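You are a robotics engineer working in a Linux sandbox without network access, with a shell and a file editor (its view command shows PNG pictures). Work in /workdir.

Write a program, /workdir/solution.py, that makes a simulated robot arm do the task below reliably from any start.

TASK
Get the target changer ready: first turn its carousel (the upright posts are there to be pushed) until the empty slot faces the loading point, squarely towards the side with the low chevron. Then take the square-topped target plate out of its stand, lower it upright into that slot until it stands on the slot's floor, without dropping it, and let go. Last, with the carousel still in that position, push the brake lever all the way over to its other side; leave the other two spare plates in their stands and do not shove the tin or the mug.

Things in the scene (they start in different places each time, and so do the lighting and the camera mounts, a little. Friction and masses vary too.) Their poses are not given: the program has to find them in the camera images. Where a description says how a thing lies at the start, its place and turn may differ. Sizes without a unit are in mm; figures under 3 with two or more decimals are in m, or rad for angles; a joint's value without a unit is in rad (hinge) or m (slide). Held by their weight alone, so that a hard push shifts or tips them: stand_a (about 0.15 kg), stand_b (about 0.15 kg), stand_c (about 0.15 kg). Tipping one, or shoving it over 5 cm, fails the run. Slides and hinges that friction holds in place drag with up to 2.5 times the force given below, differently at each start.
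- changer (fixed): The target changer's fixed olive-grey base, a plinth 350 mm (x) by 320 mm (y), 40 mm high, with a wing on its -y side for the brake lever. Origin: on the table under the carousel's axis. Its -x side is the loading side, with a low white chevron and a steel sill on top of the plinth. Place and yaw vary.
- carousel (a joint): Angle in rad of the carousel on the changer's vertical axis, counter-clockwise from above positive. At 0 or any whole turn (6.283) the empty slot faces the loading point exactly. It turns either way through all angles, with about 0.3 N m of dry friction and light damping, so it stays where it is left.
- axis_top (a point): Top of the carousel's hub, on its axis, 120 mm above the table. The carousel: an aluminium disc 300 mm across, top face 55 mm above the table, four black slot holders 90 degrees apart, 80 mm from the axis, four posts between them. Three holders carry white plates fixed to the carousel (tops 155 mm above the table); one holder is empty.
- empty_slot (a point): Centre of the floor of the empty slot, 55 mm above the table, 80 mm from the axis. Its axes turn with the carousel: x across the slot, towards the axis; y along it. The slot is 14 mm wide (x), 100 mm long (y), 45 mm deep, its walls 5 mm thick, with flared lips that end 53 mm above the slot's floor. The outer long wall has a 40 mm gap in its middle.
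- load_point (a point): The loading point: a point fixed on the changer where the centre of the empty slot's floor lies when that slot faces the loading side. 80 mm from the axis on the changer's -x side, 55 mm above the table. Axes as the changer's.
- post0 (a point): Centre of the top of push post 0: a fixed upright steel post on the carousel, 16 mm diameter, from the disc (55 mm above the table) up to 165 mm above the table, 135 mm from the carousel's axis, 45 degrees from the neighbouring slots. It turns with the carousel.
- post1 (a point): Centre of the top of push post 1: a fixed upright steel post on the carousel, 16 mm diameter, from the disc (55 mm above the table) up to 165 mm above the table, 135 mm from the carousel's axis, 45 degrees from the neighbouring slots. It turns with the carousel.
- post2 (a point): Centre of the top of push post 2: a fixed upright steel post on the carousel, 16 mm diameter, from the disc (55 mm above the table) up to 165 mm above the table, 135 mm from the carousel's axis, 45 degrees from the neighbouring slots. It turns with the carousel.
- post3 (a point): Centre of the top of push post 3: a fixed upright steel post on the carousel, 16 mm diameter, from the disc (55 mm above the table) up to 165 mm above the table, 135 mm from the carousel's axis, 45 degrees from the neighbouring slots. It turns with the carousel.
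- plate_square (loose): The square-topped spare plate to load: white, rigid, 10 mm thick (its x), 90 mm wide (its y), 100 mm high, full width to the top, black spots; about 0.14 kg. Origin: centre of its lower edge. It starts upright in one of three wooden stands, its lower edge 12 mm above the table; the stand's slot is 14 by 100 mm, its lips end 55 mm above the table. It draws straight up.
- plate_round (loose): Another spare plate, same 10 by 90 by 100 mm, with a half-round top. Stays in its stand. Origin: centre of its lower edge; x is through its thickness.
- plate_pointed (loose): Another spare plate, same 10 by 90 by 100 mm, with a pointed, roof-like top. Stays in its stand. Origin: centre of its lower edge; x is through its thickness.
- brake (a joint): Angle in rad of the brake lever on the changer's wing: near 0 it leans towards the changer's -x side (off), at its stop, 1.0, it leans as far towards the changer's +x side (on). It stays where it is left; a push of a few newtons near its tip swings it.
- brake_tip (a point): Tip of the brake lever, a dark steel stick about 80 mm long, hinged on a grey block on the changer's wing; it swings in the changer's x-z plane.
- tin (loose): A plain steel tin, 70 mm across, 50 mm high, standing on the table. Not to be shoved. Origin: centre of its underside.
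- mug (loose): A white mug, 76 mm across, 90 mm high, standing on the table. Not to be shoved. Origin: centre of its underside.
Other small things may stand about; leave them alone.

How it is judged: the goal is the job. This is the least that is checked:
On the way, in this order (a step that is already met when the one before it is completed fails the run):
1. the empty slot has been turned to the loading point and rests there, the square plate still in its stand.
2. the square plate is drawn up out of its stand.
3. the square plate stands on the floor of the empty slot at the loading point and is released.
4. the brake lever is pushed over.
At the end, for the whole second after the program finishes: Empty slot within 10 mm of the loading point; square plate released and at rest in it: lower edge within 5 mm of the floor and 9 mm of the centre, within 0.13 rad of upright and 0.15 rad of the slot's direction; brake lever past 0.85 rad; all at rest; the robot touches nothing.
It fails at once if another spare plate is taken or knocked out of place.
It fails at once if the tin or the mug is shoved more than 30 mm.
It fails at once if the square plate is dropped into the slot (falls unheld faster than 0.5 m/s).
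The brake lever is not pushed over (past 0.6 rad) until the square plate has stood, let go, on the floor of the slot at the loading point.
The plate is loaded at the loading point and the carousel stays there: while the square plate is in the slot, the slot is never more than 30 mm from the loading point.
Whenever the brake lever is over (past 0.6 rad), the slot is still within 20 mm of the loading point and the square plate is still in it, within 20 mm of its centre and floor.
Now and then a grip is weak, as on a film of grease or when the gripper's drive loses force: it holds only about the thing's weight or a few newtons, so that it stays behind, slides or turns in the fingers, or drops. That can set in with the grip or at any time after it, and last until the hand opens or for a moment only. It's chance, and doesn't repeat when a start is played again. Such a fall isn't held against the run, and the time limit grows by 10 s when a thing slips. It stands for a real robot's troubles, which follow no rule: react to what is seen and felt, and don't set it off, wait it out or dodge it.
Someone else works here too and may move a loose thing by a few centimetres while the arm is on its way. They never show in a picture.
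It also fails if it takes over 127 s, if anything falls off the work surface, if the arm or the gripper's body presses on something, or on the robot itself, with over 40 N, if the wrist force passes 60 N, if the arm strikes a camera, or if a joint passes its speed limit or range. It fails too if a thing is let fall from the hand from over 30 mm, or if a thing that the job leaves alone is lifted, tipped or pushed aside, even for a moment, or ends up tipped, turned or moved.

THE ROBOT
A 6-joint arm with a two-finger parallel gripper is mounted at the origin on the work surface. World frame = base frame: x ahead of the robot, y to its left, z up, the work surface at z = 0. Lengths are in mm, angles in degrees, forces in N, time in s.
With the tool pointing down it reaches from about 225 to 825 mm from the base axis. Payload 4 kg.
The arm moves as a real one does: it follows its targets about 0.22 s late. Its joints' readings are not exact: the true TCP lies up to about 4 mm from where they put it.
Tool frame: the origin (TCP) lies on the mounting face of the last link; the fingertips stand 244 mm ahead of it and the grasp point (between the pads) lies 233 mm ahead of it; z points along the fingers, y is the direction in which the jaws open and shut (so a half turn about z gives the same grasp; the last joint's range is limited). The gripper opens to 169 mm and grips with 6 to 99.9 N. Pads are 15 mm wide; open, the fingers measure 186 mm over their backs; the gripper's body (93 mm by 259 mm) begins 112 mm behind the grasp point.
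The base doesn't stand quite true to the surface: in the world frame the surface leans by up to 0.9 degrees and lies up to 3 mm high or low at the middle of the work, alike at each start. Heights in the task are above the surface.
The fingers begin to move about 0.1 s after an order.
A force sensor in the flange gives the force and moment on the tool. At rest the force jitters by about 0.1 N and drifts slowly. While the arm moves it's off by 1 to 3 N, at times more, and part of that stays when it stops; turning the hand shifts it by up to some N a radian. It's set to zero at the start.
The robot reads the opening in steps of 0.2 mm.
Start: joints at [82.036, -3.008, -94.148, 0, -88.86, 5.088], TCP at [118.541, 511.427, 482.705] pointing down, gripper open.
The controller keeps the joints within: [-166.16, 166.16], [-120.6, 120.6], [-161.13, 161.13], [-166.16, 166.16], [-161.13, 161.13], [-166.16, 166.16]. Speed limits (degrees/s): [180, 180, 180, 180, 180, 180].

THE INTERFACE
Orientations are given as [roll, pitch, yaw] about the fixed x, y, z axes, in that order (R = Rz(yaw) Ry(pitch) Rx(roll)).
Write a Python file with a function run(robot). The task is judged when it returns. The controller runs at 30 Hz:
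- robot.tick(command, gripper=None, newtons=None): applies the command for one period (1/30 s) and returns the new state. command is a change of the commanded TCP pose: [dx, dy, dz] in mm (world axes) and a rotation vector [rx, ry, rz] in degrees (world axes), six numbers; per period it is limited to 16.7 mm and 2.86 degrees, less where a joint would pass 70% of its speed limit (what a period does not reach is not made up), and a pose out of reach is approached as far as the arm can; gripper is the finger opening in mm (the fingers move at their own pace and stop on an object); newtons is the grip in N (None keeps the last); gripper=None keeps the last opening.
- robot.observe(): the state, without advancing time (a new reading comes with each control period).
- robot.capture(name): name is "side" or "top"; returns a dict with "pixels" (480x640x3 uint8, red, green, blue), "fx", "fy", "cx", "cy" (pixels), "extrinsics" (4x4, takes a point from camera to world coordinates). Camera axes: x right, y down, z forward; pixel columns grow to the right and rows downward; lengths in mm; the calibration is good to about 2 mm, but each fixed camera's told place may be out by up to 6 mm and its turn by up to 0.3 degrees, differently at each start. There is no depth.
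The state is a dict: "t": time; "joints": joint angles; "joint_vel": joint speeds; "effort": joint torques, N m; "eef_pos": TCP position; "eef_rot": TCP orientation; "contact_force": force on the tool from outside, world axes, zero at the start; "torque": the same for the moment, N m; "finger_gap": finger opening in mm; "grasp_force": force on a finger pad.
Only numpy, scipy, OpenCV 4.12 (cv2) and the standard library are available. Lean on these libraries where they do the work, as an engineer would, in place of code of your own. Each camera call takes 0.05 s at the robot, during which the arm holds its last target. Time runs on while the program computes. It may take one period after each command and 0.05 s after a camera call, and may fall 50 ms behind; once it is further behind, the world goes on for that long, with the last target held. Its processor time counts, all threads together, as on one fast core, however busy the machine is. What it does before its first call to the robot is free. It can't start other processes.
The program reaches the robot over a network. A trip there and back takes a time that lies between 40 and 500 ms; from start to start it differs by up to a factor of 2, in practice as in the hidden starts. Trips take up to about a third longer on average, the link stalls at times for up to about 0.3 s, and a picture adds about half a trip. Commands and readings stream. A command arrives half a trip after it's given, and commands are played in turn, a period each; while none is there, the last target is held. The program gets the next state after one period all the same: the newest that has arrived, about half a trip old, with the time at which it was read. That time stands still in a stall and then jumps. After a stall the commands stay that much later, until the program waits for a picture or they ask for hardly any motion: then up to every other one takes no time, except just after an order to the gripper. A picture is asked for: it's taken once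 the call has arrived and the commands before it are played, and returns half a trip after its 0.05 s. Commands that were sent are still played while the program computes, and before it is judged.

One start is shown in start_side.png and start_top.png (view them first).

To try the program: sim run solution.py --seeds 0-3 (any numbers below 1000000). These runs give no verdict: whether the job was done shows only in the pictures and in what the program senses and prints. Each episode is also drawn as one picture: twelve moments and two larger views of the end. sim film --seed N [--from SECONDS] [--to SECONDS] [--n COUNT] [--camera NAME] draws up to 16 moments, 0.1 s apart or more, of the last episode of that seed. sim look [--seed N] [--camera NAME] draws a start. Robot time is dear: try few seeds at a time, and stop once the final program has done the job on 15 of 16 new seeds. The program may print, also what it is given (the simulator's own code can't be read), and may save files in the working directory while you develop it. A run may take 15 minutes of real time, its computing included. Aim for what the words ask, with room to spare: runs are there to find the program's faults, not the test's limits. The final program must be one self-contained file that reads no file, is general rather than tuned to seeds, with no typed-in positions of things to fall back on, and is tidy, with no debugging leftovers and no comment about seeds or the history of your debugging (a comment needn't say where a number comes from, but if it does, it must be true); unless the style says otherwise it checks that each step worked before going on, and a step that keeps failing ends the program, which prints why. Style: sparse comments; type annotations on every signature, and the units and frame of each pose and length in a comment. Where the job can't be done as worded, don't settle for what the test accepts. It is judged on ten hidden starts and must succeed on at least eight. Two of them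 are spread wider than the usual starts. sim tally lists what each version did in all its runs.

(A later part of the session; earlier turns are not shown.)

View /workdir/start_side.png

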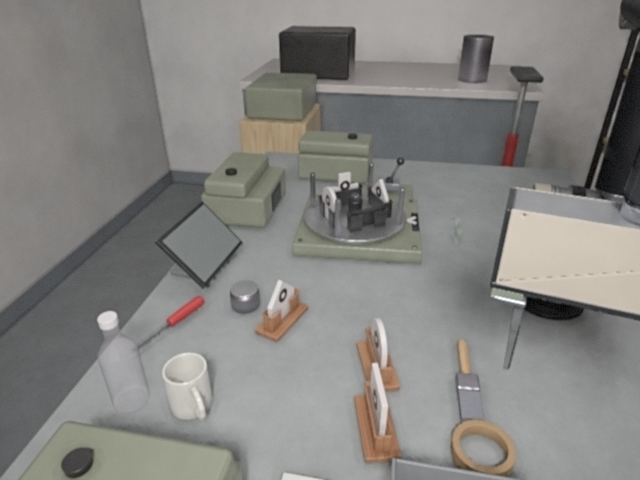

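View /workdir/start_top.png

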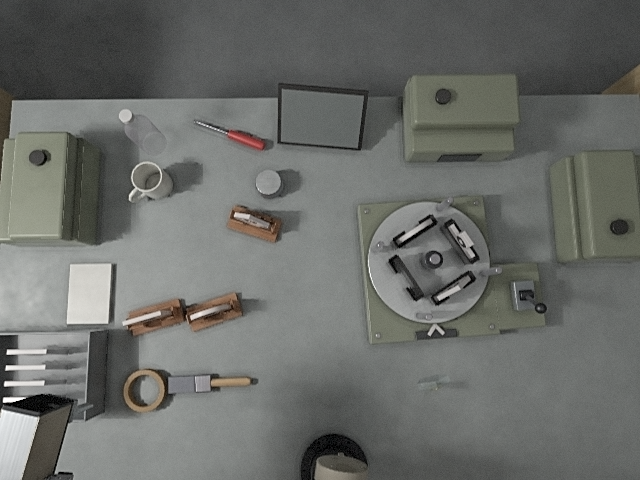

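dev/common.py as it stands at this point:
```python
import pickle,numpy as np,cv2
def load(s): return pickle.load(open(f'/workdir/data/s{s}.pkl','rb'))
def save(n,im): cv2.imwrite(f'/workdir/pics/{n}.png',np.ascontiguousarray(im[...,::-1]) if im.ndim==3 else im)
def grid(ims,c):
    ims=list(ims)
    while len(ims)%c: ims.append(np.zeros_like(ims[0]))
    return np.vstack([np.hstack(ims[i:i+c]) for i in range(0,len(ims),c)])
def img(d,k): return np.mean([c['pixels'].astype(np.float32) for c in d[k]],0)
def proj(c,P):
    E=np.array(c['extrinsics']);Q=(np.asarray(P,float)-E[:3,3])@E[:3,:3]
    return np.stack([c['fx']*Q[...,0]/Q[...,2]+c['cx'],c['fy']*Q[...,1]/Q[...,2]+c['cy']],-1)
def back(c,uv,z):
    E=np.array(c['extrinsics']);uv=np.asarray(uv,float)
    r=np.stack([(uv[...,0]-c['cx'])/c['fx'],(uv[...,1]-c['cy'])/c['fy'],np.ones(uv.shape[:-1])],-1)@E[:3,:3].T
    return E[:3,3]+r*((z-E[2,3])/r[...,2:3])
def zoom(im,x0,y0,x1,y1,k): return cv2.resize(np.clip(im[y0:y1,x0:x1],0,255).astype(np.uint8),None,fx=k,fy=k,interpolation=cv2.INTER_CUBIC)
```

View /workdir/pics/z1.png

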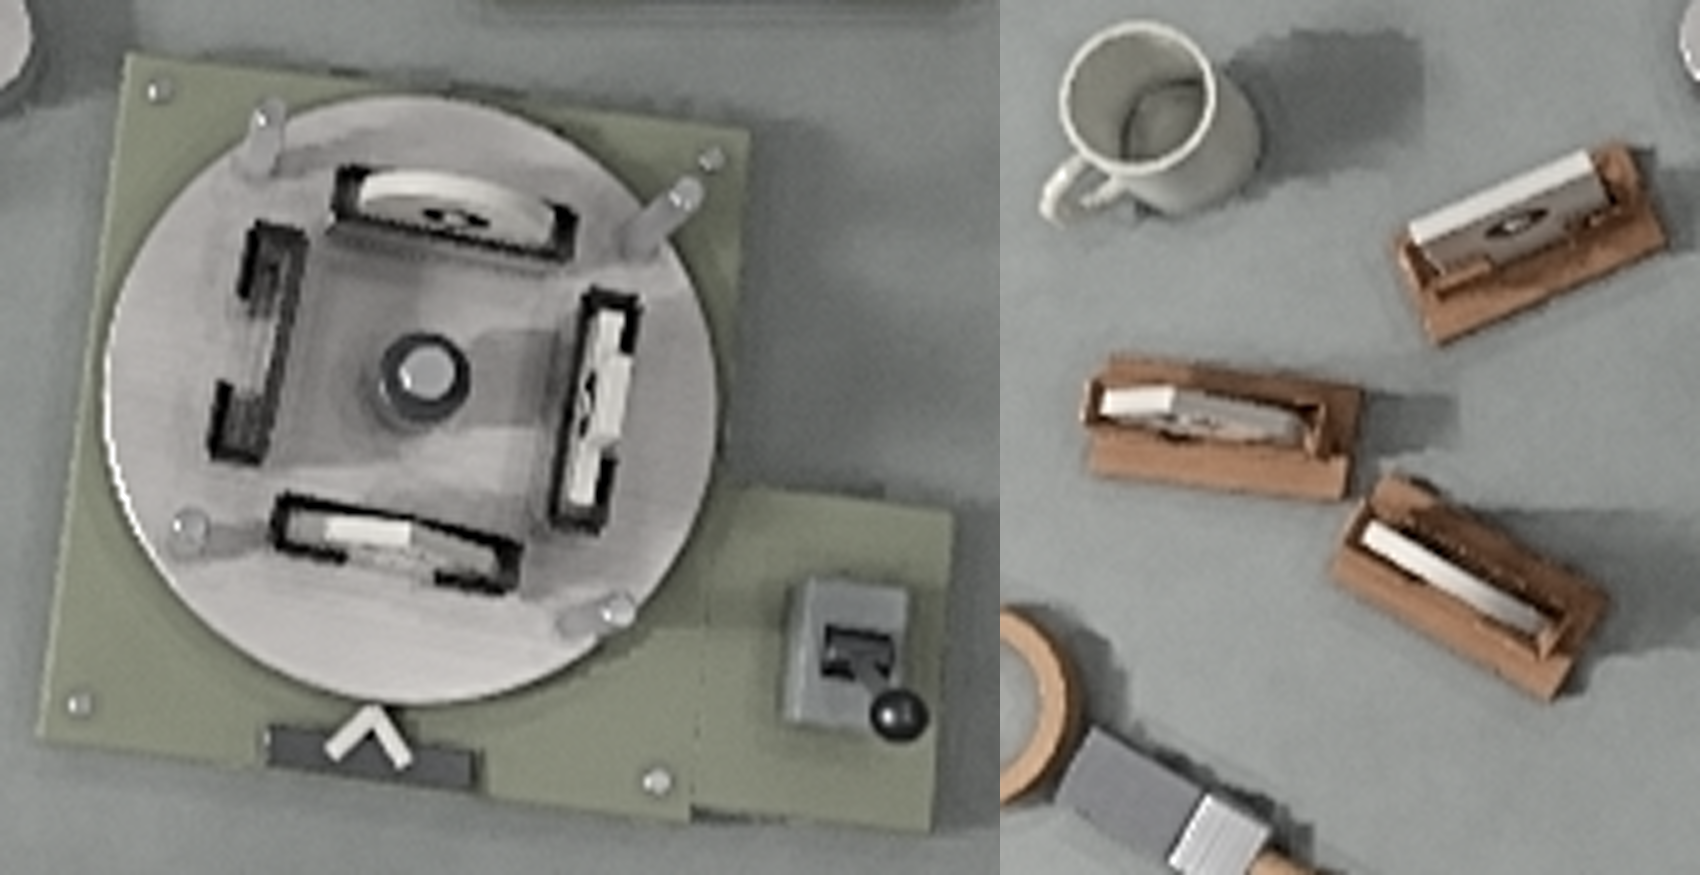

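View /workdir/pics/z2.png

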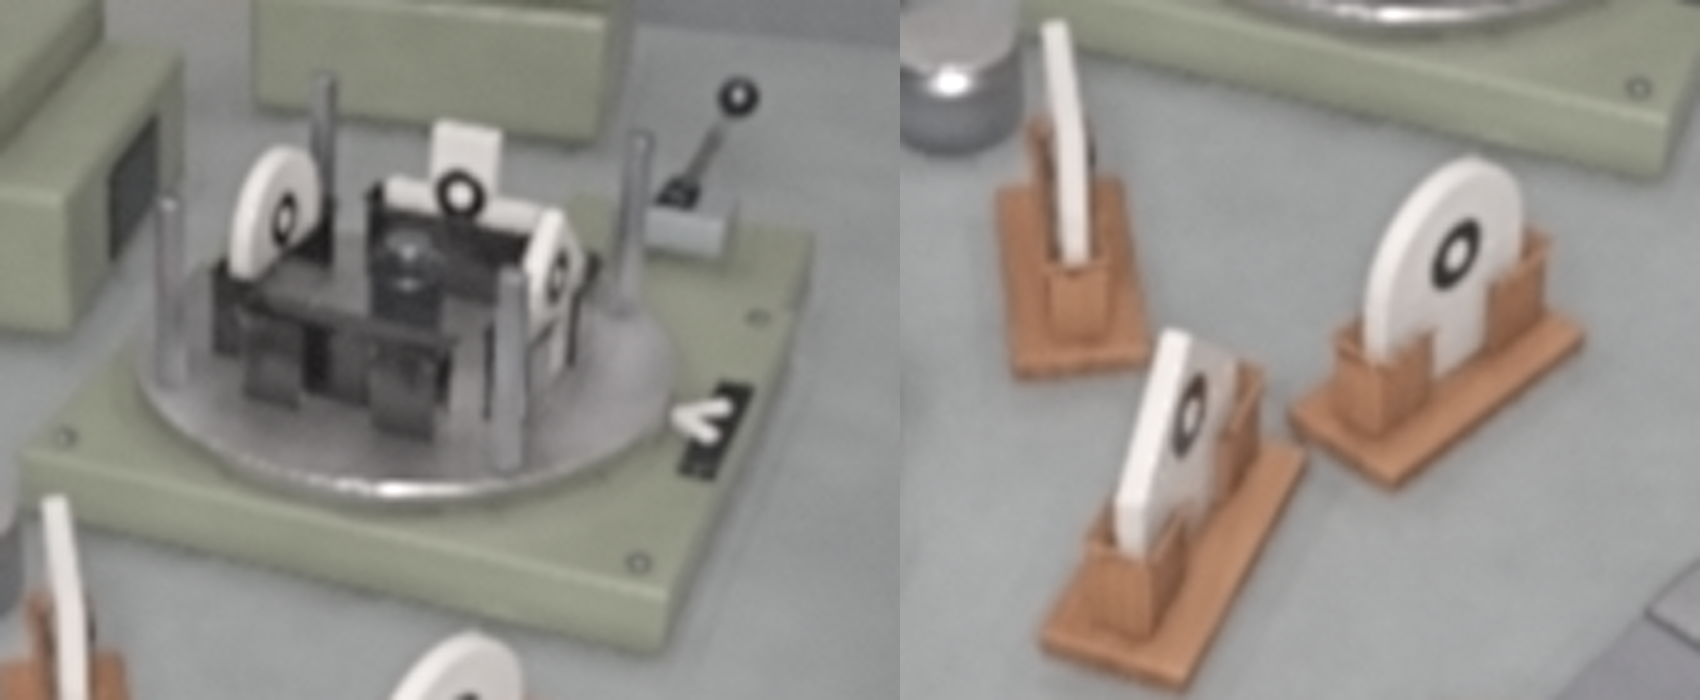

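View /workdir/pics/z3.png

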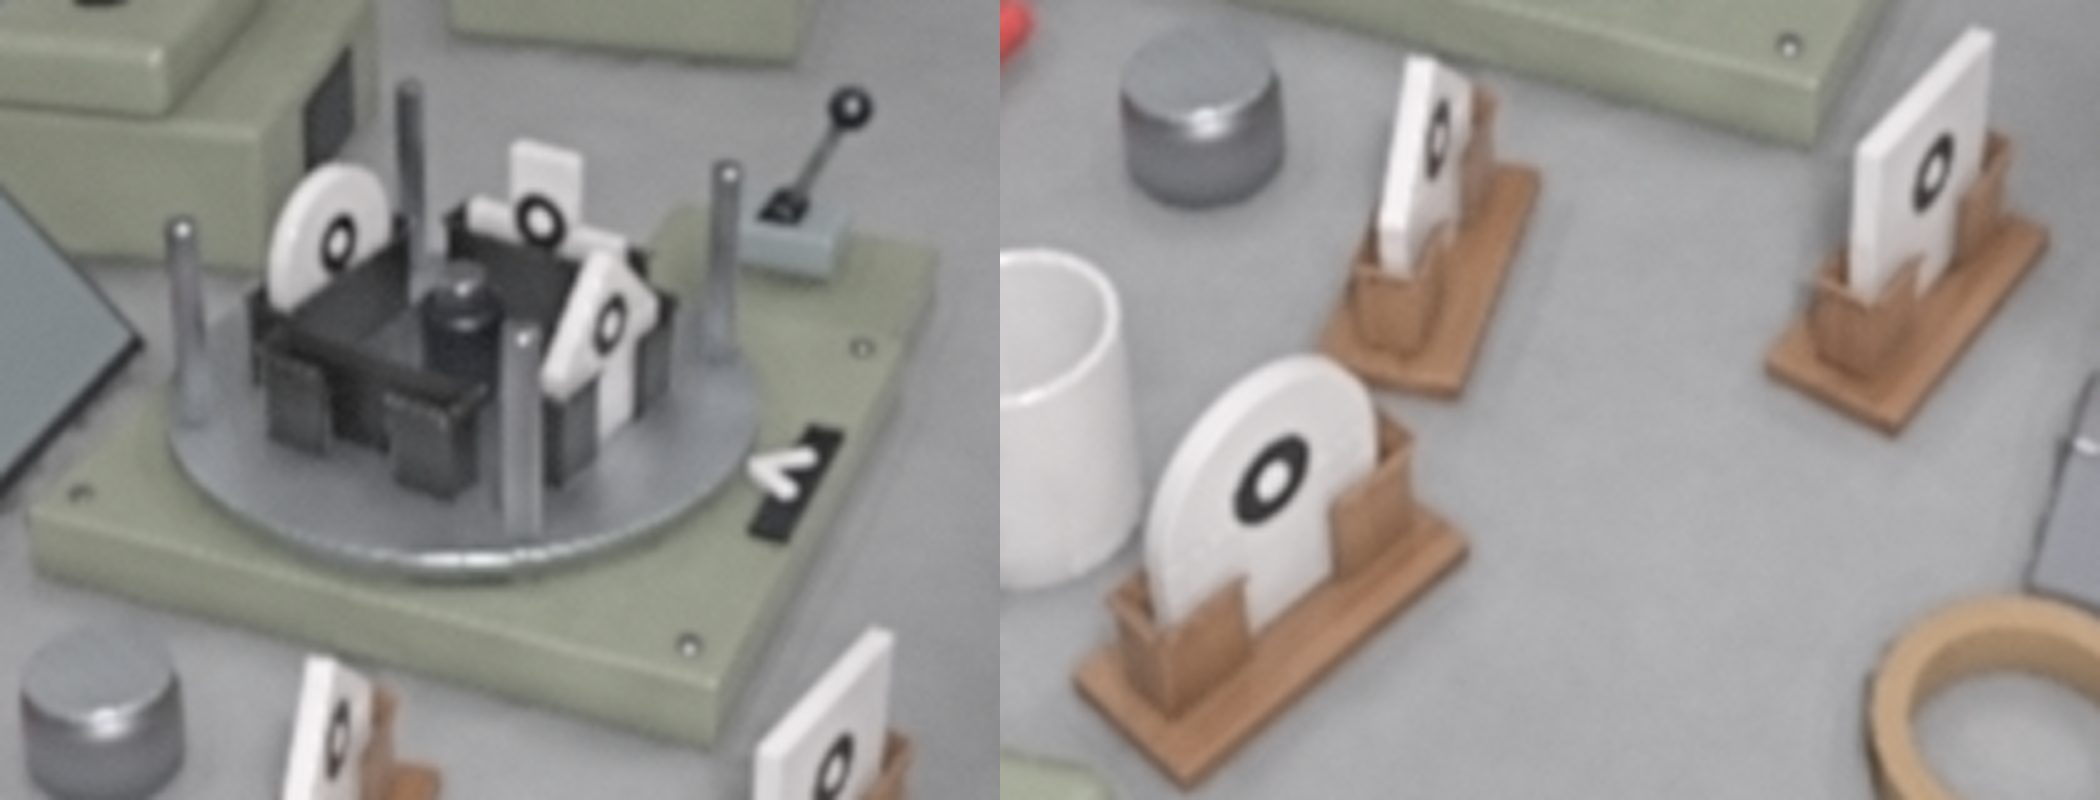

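```bash
cd /workdir/dev; cat >> common.py <<'E'
def rect(c,im,cx,cy,yaw,z,hw,hh,res):
    u,v=np.meshgrid(np.arange(-hw,hw+1e-6,res),np.arange(-hh,hh+1e-6,res))
    lx,ly=-v,-u; co,si=np.cos(yaw),np.sin(yaw)
    P=np.stack([cx+co*lx-si*ly,cy+si*lx+co*ly,np.full_like(lx,z)],-1)
    m=proj(c,P).astype(np.float32)
    return cv2.remap(im,m[...,0],m[...,1],cv2.INTER_CUBIC)
E
python3 -c "
from common import *
d=load(0);c=d['top'][0];im=img(d,'top')
f=lambda p,x0=305,y0=165:np.array([x0+(p[0]+.5)/5-.5,y0+(p[1]+.5)/5-.5])
hub=back(c,f((427,372)),120);print(hub)
a=back(c,f((38,738)),40);b=back(c,f((690,822)),40);yaw=np.arctan2(-(a-b)[0],(a-b)[1]);print(np.degrees(yaw))
R=np.array([[np.cos(yaw),-np.sin(yaw)],[np.sin(yaw),np.cos(yaw)]])
L=lambda p,z:((back(c,f(p),z)-hub)[:2]@R).round(1)
for n,p,z in [('c',(38,738),40),('c',(690,822),40),('c',(126,53),40),('c',(750,130),40),('w',(952,513),40),('w',(930,830),40),('w',(725,487),40),('chev',(373,705),45),('sill',(268,765),43),('sill',(473,750),43),('disc',(105,400),55),('disc',(718,400),55),('disc',(410,97),55),('disc',(410,703),55),('post',(686,195),165),('post',(188,527),165),('post',(265,118),165),('post',(616,610),165)]: print(n,L(p,z))
s=d['side'][0]
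def tri(pt,ps):
    A=[];B=[]
    for cam,p in((c,pt),(s,ps)):
        o=cam['extrinsics'][:3,3];r=back(cam,p,0)-o;r/=np.linalg.norm(r);M=np.eye(3)-np.outer(r,r);A.append(M);B.append(M@o)
    X=np.linalg.lstsq(np.vstack(A),np.hstack(B),rcond=None)[0];return np.r_[(X-hub)[:2]@R,X[2]].round(1),(np.vstack(A)@X-np.hstack(B)).round(1)
g=lambda p:f(p,260,160)
print('knob',tri(f((899,715)),g((738,97))))
print('pivot',tri(f((858,653)),g((678,200))))
print('hub',tri(f((427,372)),g((406,243))))
print('post',tri(f((616,610)),g((642,135))))
print('corner',tri(f((38,738)),g((664,620))))
print('corner',tri(f((126,53)),g((20,460))))
print('wing',tri(f((930,830)),g((815,232))))
h=lambda p:f(p,-50,165)
for z,ps in[(12,[(1110,355),(1365,388),(1342,497),(1088,472)]),(112,[(1408,224),(1585,150),(1595,170),(1417,245)])]:
  P=np.array([back(c,h(p),z) for p in ps]);print(P,np.linalg.norm(P-np.roll(P,1,0),axis=1))
save('z1',np.clip(rect(c,im,hub[0],hub[1],yaw,40,320,220,.5),0,255).astype(np.uint8))
"
```

View /workdir/pics/z1.png

```text
[ 550.13723753 -152.2700517   120.        ]
-7.666701109347836
c [-186.9  159.2]
c [-186.9 -155.3]
c [158.7 159.4]
c [ 157.4 -156.9]
w [ -23.1 -269.6]
w [-176.2 -268.9]
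w [ -24.2 -158.9]
chev [-151.1    1.2]
sill [-185.7   47.9]
sill [-166.3  -48.8]
disc [-21.6 147.4]
disc [  15.6 -148.7]
disc [149.   15.6]
disc [-148.4  -15.2]
post [  86.3 -102.1]
post [-89.7 101.6]
post [98.5 89.2]
post [-102.3  -87.3]
knob (array([-131.8, -223.7,  128.5]), array([-2.2, -0.1, -0. ,  2.2,  0.1,  0. ]))
pivot (array([-100.9, -225.3,   54.6]), array([-2.9, -0.1, -0.1,  2.9,  0.1,  0.1]))
hub (array([ -0.3,  -1.7, 109.2]), array([-2.3, -0.3, -0.3,  2.3,  0.3,  0.3]))
post (array([-104.3,  -89.9,  154.2]), array([-3. , -0.2, -0.2,  3. ,  0.2,  0.2]))
corner (array([-189.5,  159.4,   17.6]), array([-2.9, -0.1, -0.1,  2.9,  0.1,  0.1]))
corner (array([158. , 158.4,  26.8]), array([-4.4, -0.8, -1.3,  4.4,  0.8,  1.3]))
wing (array([-179.1, -274.3,   24.9]), array([-3.2, -0. ,  0.1,  3.2,  0. , -0.1]))
[[581.75824303 388.67483256  12.        ]
 [563.57140067 258.03502721  12.        ]
 [508.11305783 268.00803863  12.        ]
 [521.88486795 396.93432516  12.        ]] [ 60.44038602 131.89965875  56.34792584 129.65974747]
[[625.590893   218.42323625 112.        ]
 [660.72935758 135.29601353 112.        ]
 [650.92566158 130.42889398 112.        ]
 [615.41067902 213.91037245 112.        ]] [11.13564979 90.24880526 10.94537838 90.72194461]
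```

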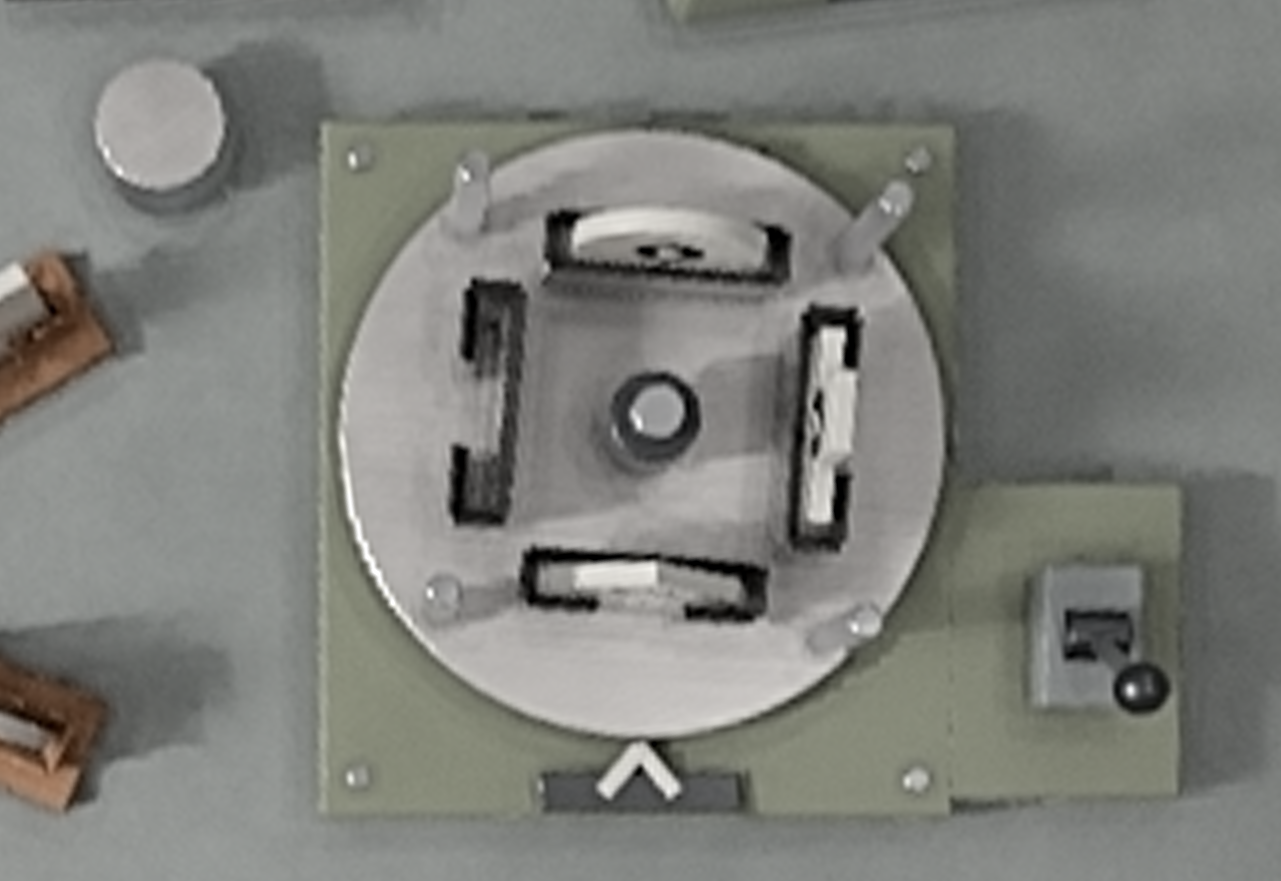

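```bash
cd /workdir/dev; python3 -c "
from common import *
d=load(0);c=d['top'][0]
for p in [(340,350),(540,390),(520,200),(180,400),(225,170),(290,170)]: print(p,back(c,p,0).round())
"
cat > arm.py <<'E'
import numpy as np
from scipy.spatial.transform import Rotation as Ro
class Arm:
    def __init__(s,r):
        s.r=r; s.s=r.observe(); s.p=np.array(s.s['eef_pos']); s.R=Ro.from_euler('xyz',s.s['eef_rot'],degrees=True); s.log=[]
    def step(s,p,R,g=None,n=None):
        s.s=s.r.tick(list(p-s.p)+list((R*s.R.inv()).as_rotvec(degrees=True)),gripper=g,newtons=n); s.p=p;s.R=R
        s.log.append(dict(s.s,cmd=p.copy()))
    def hold(s,n,g=None,f=None):
        for i in range(n): s.step(s.p,s.R,g,f)
    def go(s,tip,yaw,v=250,g=None):
        p1=np.array(tip,float)+[0,0,244];R1=Ro.from_euler('xyz',[180,0,yaw],degrees=True);p0=s.p;R0=s.R;w=(R1*R0.inv()).as_rotvec()
        T=max(np.linalg.norm(p1-p0)/v,np.linalg.norm(w)/.9,.3)*1.5;n=int(T*30)+1
        for i in range(1,n+1):
            a=i/n;a=a*a*(3-2*a);s.step(p0+a*(p1-p0),Ro.from_rotvec(a*w)*R0,g)
    def touch(s,d,v,L,th=3):
        s.hold(20);f0=s.s['contact_force'];k=len(s.log)
        for i in range(int(L/v*30)):
            s.step(s.p+np.array(d)*v/30,s.R)
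            if np.linalg.norm(s.s['contact_force']-f0)>th:break
        for i in range(20): s.step(s.p-np.array(d)*8/30,s.R)
        return k,len(s.log)
E
```

```text
(340, 350) [295. -36.   0.]
(540, 390) [ 198. -517.    0.]
(520, 200) [ 669. -507.    0.]
(180, 400) [179. 353.   0.]
(225, 170) [758. 260.   0.]
(290, 170) [756.  89.   0.]
```

```bash
cd /workdir/dev; cat > ex1.py <<'E'
import pickle
exec(open('/workdir/dev/arm.py').read())
E
cat arm.py > ex1.py; cat >> ex1.py <<'E'
import pickle
def run(robot):
    a=Arm(robot);out={'caps':[],'t':[]}
    def cap(n):
        a.hold(12);out['caps'].append((n,robot.capture('top'),robot.capture('side'),robot.observe()))
    try:
        a.go([200,330,200],90,g=0)
        for i,(x,y) in enumerate([(200,330),(300,-20),(240,-470),(590,55)]):
            a.go([x,y,200],90);a.go([x,y,12],90)
            if i in(1,3):cap('t%d'%i)
            out['t'].append(a.touch([0,0,-1],7,30));a.go([x,y,200],90)
        a.go([550,-152,200],90);a.go([550,-152,130],90);out['t'].append(a.touch([0,0,-1],7,30))
        a.go([550,-152,135],127,g=70);cap('hub')
        a.go([550,-152,95],127,v=60);a.hold(15);k=len(a.log);a.hold(45,0,6);a.hold(20,70);out['t'].append((k,len(a.log)))
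        a.go([550,-152,95],37,v=60);a.hold(15);k=len(a.log);a.hold(45,0,6);a.hold(20,70);out['t'].append((k,len(a.log)))
        a.go([550,-152,220],37);a.go([640,175,150],110,g=50);cap('hover')
    finally:
        out['log']=a.log;pickle.dump(out,open('/workdir/data/ex1.pkl','wb'))
E
cd ..; sim run dev/ex1.py --seeds 0; cd dev; python3 -c "
from common import *
o=pickle.load(open('../data/ex1.pkl','rb'));L=o['log']
np.set_printoptions(precision=2,suppress=True,linewidth=200)
for j,(a,b) in enumerate(o['t']):
  print('--')
  for s in (L[b-26:b:2] if j<5 else L[a:b:2]): print(round(s['t'],2),s['cmd']-[0,0,244],s['eef_pos']-[0,0,244],s['contact_force'],s['torque'],round(s['finger_gap'],1),round(s['grasp_force'],1))
save('z1',grid([c[k]['pixels'] for c in o['caps'] for k in (1,2)],4))
"
```

View /workdir/pics/z1.png

```text
seed 0: ran (64.17 s, 0.06 s of it while the program computed)
  peaks (forces smoothed over 0.04 s; joint_speed as a share of its limit): {'wrist_N': 32.31, 'joint_speed': 0.28}
seed 0 drawn, picture: /workdir/pics/film_25_0.png
1 run
--
5.57 [200.   330.    -4.33] [200.51 329.7    1.07] [-1.91 -0.1   0.16] [ 0.02  0.07 -0.01] 0.4 0.0
5.63 [200.  330.   -4.8] [200.5  329.69   0.58] [-2.03  0.24  0.13] [0.02 0.07 0.01] 0.4 0.0
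5.78 [200.   330.    -5.27] [200.51 329.69  -0.46] [-1.68 -0.06  0.11] [0.01 0.07 0.02] 0.4 0.0
5.87 [200.   330.    -5.23] [200.53 329.73  -0.64] [-2.16  0.23  5.92] [0.   0.18 0.01] 0.4 2.8
5.93 [200.  330.   -4.7] [200.48 329.8   -0.68] [-2.08  0.35  9.08] [0.02 0.15 0.01] 0.4 4.7
5.93 [200.   330.    -4.17] [200.48 329.8   -0.68] [-2.08  0.35  9.08] [0.02 0.15 0.01] 0.4 4.7
6.0 [200.   330.    -3.63] [200.4  329.89  -0.72] [-1.98 -0.26 12.11] [-0.08  0.19 -0.01] 0.4 5.8
6.13 [200.  330.   -3.1] [200.31 330.03  -0.75] [-3.64 -2.13 19.52] [-0.55  0.5  -0.01] 0.4 9.8
6.2 [200.   330.    -2.57] [200.27 330.11  -0.78] [-3.96 -2.89 23.26] [-0.78  0.62 -0.01] 0.4 11.6
6.26 [200.   330.    -2.03] [200.23 330.16  -0.8 ] [-4.51 -3.74 26.32] [-0.99  0.74 -0.01] 0.4 13.2
6.33 [200.  330.   -1.5] [200.18 330.23  -0.83] [-5.01 -4.9  30.1 ] [-1.19  0.89  0.01] 0.4 15.1
6.36 [200.   330.    -0.97] [200.16 330.26  -0.83] [-5.09 -4.93 31.11] [-1.28  0.93 -0.01] 0.4 15.7
6.42 [200.   330.    -0.43] [200.13 330.29  -0.82] [-5.29 -5.13 31.22] [-1.34  0.95 -0.01] 0.4 15.8
--
16.13 [300.  -20.   -7.6] [300.52 -20.34  -3.01] [-1.9   0.39  0.11] [ 0.03  0.09 -0.  ] 0.4 0.0
16.2 [300.   -20.    -8.07] [300.5  -20.34  -3.49] [-1.7   0.18 -0.12] [0.01 0.08 0.  ] 0.4 0.0
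16.27 [300.   -20.    -8.53] [300.51 -20.33  -3.95] [-1.99  0.07  2.37] [ 0.06  0.11 -0.01] 0.4 1.5
16.33 [300.  -20.   -8.5] [300.56 -20.32  -3.98] [-2.27  0.4   7.15] [ 0.08  0.09 -0.  ] 0.4 3.7
16.4 [300.   -20.    -7.97] [300.61 -20.31  -4.  ] [-2.35  0.57 10.11] [0.16 0.12 0.01] 0.4 4.8
16.4 [300.   -20.    -7.43] [300.61 -20.31  -4.  ] [-2.35  0.57 10.11] [0.16 0.12 0.01] 0.4 4.8
16.5 [300.  -20.   -6.9] [300.69 -20.16  -4.03] [-3.42  0.63 15.5 ] [0.12 0.46 0.  ] 0.4 7.7
16.57 [300.   -20.    -6.37] [300.72 -20.09  -4.05] [-4.34  0.92 19.63] [ 0.17  0.75 -0.01] 0.4 9.7
16.67 [300.   -20.    -5.83] [300.72 -20.06  -4.08] [-6.08  0.71 20.95] [0.16 1.16 0.  ] 0.4 10.4
16.73 [300.  -20.   -5.3] [300.73 -20.06  -4.08] [-7.16  0.84 21.96] [0.17 1.44 0.01] 0.4 10.8
16.8 [300.   -20.    -4.77] [300.68 -20.07  -4.08] [-7.85  0.63 22.45] [ 0.15  1.66 -0.01] 0.4 11.1
16.86 [300.   -20.    -4.23] [300.6  -20.08  -4.08] [-8.11  0.54 21.92] [ 0.14  1.7  -0.01] 0.4 10.9
16.93 [300.  -20.   -3.7] [300.58 -20.08  -4.08] [-7.97  0.57 21.85] [0.14 1.68 0.  ] 0.4 10.9
--
26.62 [ 240.  -470.   -15.3] [ 240.47 -470.33   -9.61] [-1.81 -0.26  0.15] [-0.01  0.08  0.01] 0.4 0.0
26.69 [ 240.   -470.    -15.77] [ 240.46 -470.33  -10.07] [-1.9   0.32  0.08] [0.01 0.1  0.  ] 0.4 0.0
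26.76 [ 240.   -470.    -16.23] [ 240.45 -470.35  -10.55] [-1.85 -0.28 -0.23] [0.   0.08 0.  ] 0.4 0.0
26.82 [ 240.  -470.   -16.2] [ 240.48 -470.36  -10.67] [-2.16  0.89  4.89] [0.33 0.15 0.01] 0.4 2.2
26.9 [ 240.   -470.    -15.67] [ 240.5  -470.38  -10.7 ] [-2.58  1.59  8.42] [0.54 0.22 0.01] 0.4 4.1
26.92 [ 240.   -470.    -15.13] [ 240.5  -470.38  -10.71] [-2.47  2.27  9.18] [ 0.64  0.23 -0.  ] 0.4 4.6
26.92 [ 240.  -470.   -14.6] [ 240.5  -470.38  -10.71] [-2.47  2.27  9.18] [ 0.64  0.23 -0.  ] 0.4 4.6
26.92 [ 240.   -470.    -14.07] [ 240.5  -470.38  -10.71] [-2.47  2.27  9.18] [ 0.64  0.23 -0.  ] 0.4 4.6
27.17 [ 240.   -470.    -13.53] [ 240.53 -470.41  -10.82] [-3.23  5.45 19.24] [1.54 0.4  0.02] 0.4 9.6
27.23 [ 240. -470.  -13.] [ 240.54 -470.44  -10.82] [-3.61  6.45 21.87] [1.74 0.49 0.02] 0.4 11.0
27.27 [ 240.   -470.    -12.47] [ 240.54 -470.43  -10.83] [-3.66  6.9  23.63] [1.86 0.52 0.02] 0.4 11.7
27.33 [ 240.   -470.    -11.93] [ 240.56 -470.44  -10.85] [-3.77  7.76 26.04] [2.09 0.55 0.03] 0.4 13.0
27.43 [ 240.  -470.   -11.4] [ 240.57 -470.46  -10.89] [-3.89  8.94 30.32] [2.42 0.63 0.02] 0.4 15.0
--
38.43 [590.   55.   -5.5] [590.49  54.71  -0.86] [-1.33 -0.23  0.56] [ 0.    0.07 -0.  ] 0.4 0.0
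38.49 [590.    55.    -5.97] [590.5   54.71  -1.27] [-1.48  0.28  0.33] [0.01 0.06 0.  ] 0.4 0.0
38.56 [590.    55.    -6.43] [590.51  54.71  -1.63] [-1.61  0.22  2.89] [ 0.07  0.09 -0.  ] 0.4 1.5
38.67 [590.   55.   -6.4] [590.54  54.72  -1.71] [-1.84  0.69  6.38] [0.11 0.1  0.01] 0.4 3.2
38.7 [590.    55.    -5.87] [590.54  54.72  -1.7 ] [-1.76  0.56  7.11] [0.14 0.11 0.  ] 0.4 3.5
38.73 [590.    55.    -5.33] [590.55  54.72  -1.7 ] [-1.92  0.82  8.18] [ 0.15  0.11 -0.01] 0.4 4.0
38.8 [590.   55.   -4.8] [590.56  54.73  -1.75] [-2.43  0.73 10.23] [ 0.16  0.3  -0.  ] 0.4 5.0
38.93 [590.    55.    -4.27] [590.6   54.74  -1.74] [-4.17  0.73 14.34] [ 0.17  0.7  -0.02] 0.4 7.2
39.01 [590.    55.    -3.73] [590.6   54.74  -1.8 ] [-4.93  0.52 17.1 ] [0.18 0.93 0.01] 0.4 8.4
39.08 [590.   55.   -3.2] [590.61  54.74  -1.8 ] [-5.58  0.7  19.12] [0.18 1.13 0.01] 0.4 9.5
39.11 [590.    55.    -2.67] [590.62  54.74  -1.8 ] [-6.12  1.01 19.82] [ 0.2   1.22 -0.01] 0.4 9.9
39.16 [590.    55.    -2.13] [590.63  54.75  -1.81] [-6.41  0.72 20.35] [ 0.19  1.29 -0.  ] 0.4 10.2
39.23 [590.   55.   -1.6] [590.63  54.74  -1.82] [-6.67  0.82 20.61] [0.18 1.31 0.01] 0.4 10.2
--
45.5 [ 550.  -152.   111.8] [ 550.48 -152.36  116.85] [-2.01 -0.14 -0.01] [ 0.    0.08 -0.  ] 0.4 0.0
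45.56 [ 550.   -152.    111.33] [ 550.47 -152.37  116.42] [-1.93 -0.14  0.13] [0.   0.08 0.01] 0.4 0.0
45.67 [ 550.   -152.    110.87] [ 550.47 -152.37  115.68] [-2.2   0.39  0.07] [0.01 0.07 0.01] 0.4 0.0
45.74 [ 550.  -152.   110.9] [ 550.47 -152.36  115.54] [-1.87  0.7   3.34] [0.18 0.08 0.01] 0.4 1.5
45.81 [ 550.   -152.    111.43] [ 550.47 -152.35  115.52] [-1.73  0.91  5.54] [0.22 0.07 0.  ] 0.4 2.7
45.88 [ 550.   -152.    111.97] [ 550.44 -152.35  115.5 ] [-1.84  1.12  7.56] [0.24 0.05 0.01] 0.4 3.6
45.94 [ 550.  -152.   112.5] [ 550.43 -152.35  115.48] [-2.21  1.58  9.22] [0.4  0.2  0.01] 0.4 4.7
46.01 [ 550.   -152.    113.03] [ 550.42 -152.33  115.45] [-2.94  2.09 11.84] [0.48 0.37 0.  ] 0.4 5.8
46.08 [ 550.   -152.    113.57] [ 550.4  -152.36  115.44] [-3.49  2.35 13.85] [0.59 0.52 0.01] 0.4 6.9
46.13 [ 550.  -152.   114.1] [ 550.4  -152.34  115.41] [-4.16  2.73 16.02] [ 0.67  0.67 -0.  ] 0.4 7.8
46.2 [ 550.   -152.    114.63] [ 550.39 -152.33  115.42] [-4.65  2.87 18.04] [0.76 0.85 0.  ] 0.4 8.9
46.27 [ 550.   -152.    115.17] [ 550.37 -152.33  115.39] [-5.07  3.19 19.47] [0.8  0.96 0.02] 0.4 9.5
46.34 [ 550.  -152.   115.7] [ 550.37 -152.33  115.39] [-5.52  3.26 19.18] [ 0.8   0.97 -0.01] 0.4 9.5
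--
50.62 [ 550. -152.   95.] [ 550.49 -152.33   97.44] [-6.28 -1.01  0.16] [-0.05  0.23 -0.01] 70.0 0.0
50.69 [ 550. -152.   95.] [ 550.48 -152.31   96.43] [-5.79 -1.19 -0.07] [-0.05  0.22 -0.01] 70.0 0.0
50.73 [ 550. -152.   95.] [ 550.47 -152.34   96.04] [-6.21 -1.38  0.28] [-0.06  0.22 -0.01] 70.0 0.0
50.73 [ 550. -152.   95.] [ 550.47 -152.34   96.04] [-6.21 -1.38  0.28] [-0.06  0.22 -0.01] 70.0 0.0
50.84 [ 550. -152.   95.] [ 550.5  -152.34   95.53] [-6.25 -1.38  0.02] [-0.06  0.23 -0.01] 70.0 0.0
50.88 [ 550. -152.   95.] [ 550.49 -152.34   95.49] [-6.4  -1.18  0.32] [-0.04  0.23 -0.01] 70.0 0.0
50.94 [ 550. -152.   95.] [ 550.5  -152.34   95.39] [-6.13 -1.46  0.19] [-0.05  0.22 -0.01] 70.0 0.0
51.02 [ 550. -152.   95.] [ 550.51 -152.32   95.32] [-6.02 -1.3   0.03] [-0.04  0.22 -0.  ] 70.0 0.0
51.08 [ 550. -152.   95.] [ 550.49 -152.31   95.3 ] [-6.11 -1.45  0.02] [-0.05  0.23 -0.01] 70.0 0.0
51.12 [ 550. -152.   95.] [ 550.48 -152.31   95.25] [-5.98 -1.76 -0.04] [-0.06  0.22 -0.02] 70.0 0.0
51.19 [ 550. -152.   95.] [ 550.49 -152.3    95.24] [-6.17 -1.28  0.27] [-0.04  0.22 -0.01] 64.5 0.0
51.33 [ 550. -152.   95.] [ 548.27 -154.99   94.86] [-15.03  -5.58   3.35] [-0.21  2.19 -0.  ] 43.6 8.6
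51.4 [ 550. -152.   95.] [ 548.2  -155.2    94.83] [-12.83  -3.02   4.47] [-0.49  2.02  0.  ] 43.6 6.0
51.47 [ 550. -152.   95.] [ 548.19 -155.21   94.84] [-12.51  -2.52   4.37] [-0.5   2.04 -0.02] 43.6 6.0
51.56 [ 550. -152.   95.] [ 548.19 -155.24   94.82] [-12.54  -2.51   4.33] [-0.5   2.01 -0.  ] 43.6 6.0
51.62 [ 550. -152.   95.] [ 548.19 -155.23   94.84] [-12.38  -2.7    4.65] [-0.48  2.01 -0.01] 43.6 6.0
51.67 [ 550. -152.   95.] [ 548.18 -155.25   94.82] [-12.38  -2.61   4.51] [-0.47  2.01 -0.01] 43.6 6.0
51.74 [ 550. -152.   95.] [ 548.19 -155.24   94.83] [-12.28  -2.59   4.52] [-0.49  1.99 -0.01] 43.6 6.0
51.79 [ 550. -152.   95.] [ 548.18 -155.25   94.84] [-12.24  -2.67   4.51] [-0.47  2.01 -0.02] 43.6 6.0
51.86 [ 550. -152.   95.] [ 548.18 -155.25   94.81] [-12.38  -2.67   4.47] [-0.49  2.02 -0.01] 43.6 6.0
51.96 [ 550. -152.   95.] [ 548.19 -155.24   94.84] [-12.46  -2.83   4.16] [-0.47  2.01 -0.01] 43.6 6.0
52.02 [ 550. -152.   95.] [ 548.19 -155.24   94.85] [-12.46  -2.49   4.53] [-0.48  2.01 -0.01] 43.6 6.0
52.08 [ 550. -152.   95.] [ 548.19 -155.24   94.83] [-12.56  -2.52   4.63] [-0.48  2.01 -0.03] 43.6 6.0
52.14 [ 550. -152.   95.] [ 548.19 -155.24   94.83] [-12.21  -2.42   4.45] [-0.48  2.02 -0.  ] 43.6 6.0
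52.19 [ 550. -152.   95.] [ 548.19 -155.23   94.85] [-12.57  -2.82   4.59] [-0.49  2.   -0.01] 43.6 6.0
52.26 [ 550. -152.   95.] [ 548.19 -155.23   94.84] [-12.33  -2.76   4.26] [-0.49  2.    0.  ] 43.6 6.0
52.33 [ 550. -152.   95.] [ 548.19 -155.23   94.84] [-12.55  -2.66   4.28] [-0.47  2.01 -0.01] 43.6 6.0
52.38 [ 550. -152.   95.] [ 548.19 -155.24   94.85] [-12.38  -2.47   4.67] [-0.49  2.01 -0.  ] 43.6 6.0
52.45 [ 550. -152.   95.] [ 548.18 -155.24   94.85] [-12.31  -2.6    4.65] [-0.47  2.   -0.01] 43.6 6.0
52.55 [ 550. -152.   95.] [ 548.18 -155.25   94.83] [-12.42  -2.57   4.56] [-0.48  1.99 -0.01] 43.6 6.0
52.59 [ 550. -152.   95.] [ 548.69 -154.74   94.67] [-6.69 -5.61  1.07] [-0.64  0.34  0.  ] 47.7 0.4
52.63 [ 550. -152.   95.] [ 549.4  -153.68   94.46] [-5.95 -1.72 -0.48] [-0.05  0.22 -0.02] 55.6 0.0
52.7 [ 550. -152.   95.] [ 550.02 -152.75   94.44] [-6.4  -1.85 -0.59] [-0.1   0.24  0.  ] 66.3 0.0
--
55.88 [ 550. -152.   95.] [ 550.32 -152.29   94.71] [ 3.97 -2.03 -0.35] [-0.07 -0.12 -0.03] 70.0 0.0
55.95 [ 550. -152.   95.] [ 550.29 -152.28   94.71] [ 4.   -2.42  0.01] [-0.09 -0.12 -0.02] 70.0 0.0
56.06 [ 550. -152.   95.] [ 550.25 -152.25   94.66] [ 4.14 -2.26  0.02] [-0.07 -0.14 -0.03] 70.0 0.0
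56.12 [ 550. -152.   95.] [ 550.22 -152.26   94.62] [ 4.38 -2.48  0.06] [-0.08 -0.13 -0.04] 70.0 0.0
56.18 [ 550. -152.   95.] [ 550.2  -152.25   94.62] [ 3.77 -2.47 -0.45] [-0.09 -0.12 -0.04] 70.0 0.0
56.26 [ 550. -152.   95.] [ 550.28 -152.26   94.76] [ 4.26 -2.52 -0.11] [-0.07 -0.13 -0.02] 70.0 0.0
56.33 [ 550. -152.   95.] [ 550.35 -152.27   94.89] [ 4.14 -2.51 -0.36] [-0.07 -0.12 -0.02] 70.0 0.0
56.37 [ 550. -152.   95.] [ 550.39 -152.26   94.97] [ 4.48 -2.86  0.14] [-0.08 -0.13 -0.02] 65.8 0.0
56.37 [ 550. -152.   95.] [ 550.39 -152.26   94.97] [ 4.48 -2.86  0.14] [-0.08 -0.13 -0.02] 65.8 0.0
56.42 [ 550. -152.   95.] [ 550.42 -152.27   95.04] [ 4.4  -2.44 -0.24] [-0.06 -0.14 -0.04] 54.3 0.0
56.49 [ 550. -152.   95.] [ 550.66 -152.92   95.22] [ 2.97 -1.93  0.1 ] [-0.86 -1.17  0.06] 43.6 5.6
56.59 [ 550. -152.   95.] [ 550.7  -152.95   95.29] [ 6.61 -2.98 -1.07] [-0.2  -0.67  0.02] 43.6 5.7
56.71 [ 550. -152.   95.] [ 550.71 -152.94   95.3 ] [ 6.67 -3.66 -1.34] [-0.4  -0.76  0.  ] 43.6 6.0
56.77 [ 550. -152.   95.] [ 550.7  -152.93   95.29] [ 7.25 -3.83 -1.66] [-0.43 -0.85  0.02] 43.6 6.0
56.83 [ 550. -152.   95.] [ 550.69 -152.95   95.28] [ 7.29 -3.72 -1.55] [-0.45 -0.93  0.01] 43.6 6.0
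56.9 [ 550. -152.   95.] [ 550.7  -152.93   95.31] [ 7.89 -3.85 -1.63] [-0.45 -1.02  0.01] 43.6 6.0
56.99 [ 550. -152.   95.] [ 550.69 -152.94   95.29] [ 8.11 -3.99 -2.19] [-0.5  -1.13  0.01] 43.6 6.0
57.04 [ 550. -152.   95.] [ 550.71 -152.93   95.3 ] [ 8.14 -3.99 -2.74] [-0.51 -1.18  0.02] 43.6 6.0
57.07 [ 550. -152.   95.] [ 550.71 -152.95   95.3 ] [ 8.12 -3.72 -2.44] [-0.5  -1.21  0.02] 43.6 6.0
57.13 [ 550. -152.   95.] [ 550.73 -152.93   95.33] [ 8.48 -3.95 -2.54] [-0.53 -1.26  0.02] 43.6 6.0
57.26 [ 550. -152.   95.] [ 550.75 -152.94   95.31] [ 8.79 -4.13 -2.84] [-0.55 -1.37  0.02] 43.6 6.0
57.31 [ 550. -152.   95.] [ 550.75 -152.96   95.3 ] [ 9.16 -4.53 -3.02] [-0.57 -1.37  0.02] 43.6 6.0
57.31 [ 550. -152.   95.] [ 550.75 -152.96   95.3 ] [ 9.16 -4.53 -3.02] [-0.57 -1.37  0.02] 43.6 6.0
57.36 [ 550. -152.   95.] [ 550.76 -152.95   95.31] [ 9.13 -4.33 -3.05] [-0.55 -1.37  0.02] 43.6 6.0
57.42 [ 550. -152.   95.] [ 550.75 -152.95   95.3 ] [ 8.88 -4.21 -3.01] [-0.58 -1.37  0.02] 43.6 6.0
57.58 [ 550. -152.   95.] [ 550.76 -152.94   95.32] [ 9.1  -4.05 -2.8 ] [-0.55 -1.36  0.02] 43.6 6.0
57.62 [ 550. -152.   95.] [ 550.75 -152.95   95.31] [ 9.03 -4.31 -3.  ] [-0.54 -1.37  0.02] 43.6 6.0
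57.69 [ 550. -152.   95.] [ 550.75 -152.95   95.3 ] [ 8.93 -4.3  -2.64] [-0.55 -1.38  0.02] 43.6 6.0
57.77 [ 550. -152.   95.] [ 550.75 -152.95   95.28] [ 8.95 -4.17 -2.56] [-0.55 -1.37  0.02] 43.6 6.0
57.84 [ 550. -152.   95.] [ 550.75 -152.94   95.31] [ 9.03 -4.21 -2.95] [-0.54 -1.37  0.02] 43.6 6.0
57.87 [ 550. -152.   95.] [ 550.75 -152.95   95.3 ] [ 9.09 -4.03 -3.23] [-0.56 -1.37  0.01] 43.6 6.0
57.93 [ 550. -152.   95.] [ 549.92 -152.56   95.3 ] [ 4.31 -2.27 -0.31] [-0.09 -0.12 -0.04] 50.6 0.0
58.05 [ 550. -152.   95.] [ 549.88 -152.27   95.31] [ 4.5  -1.87  0.37] [-0.02 -0.14 -0.04] 67.8 0.0
```

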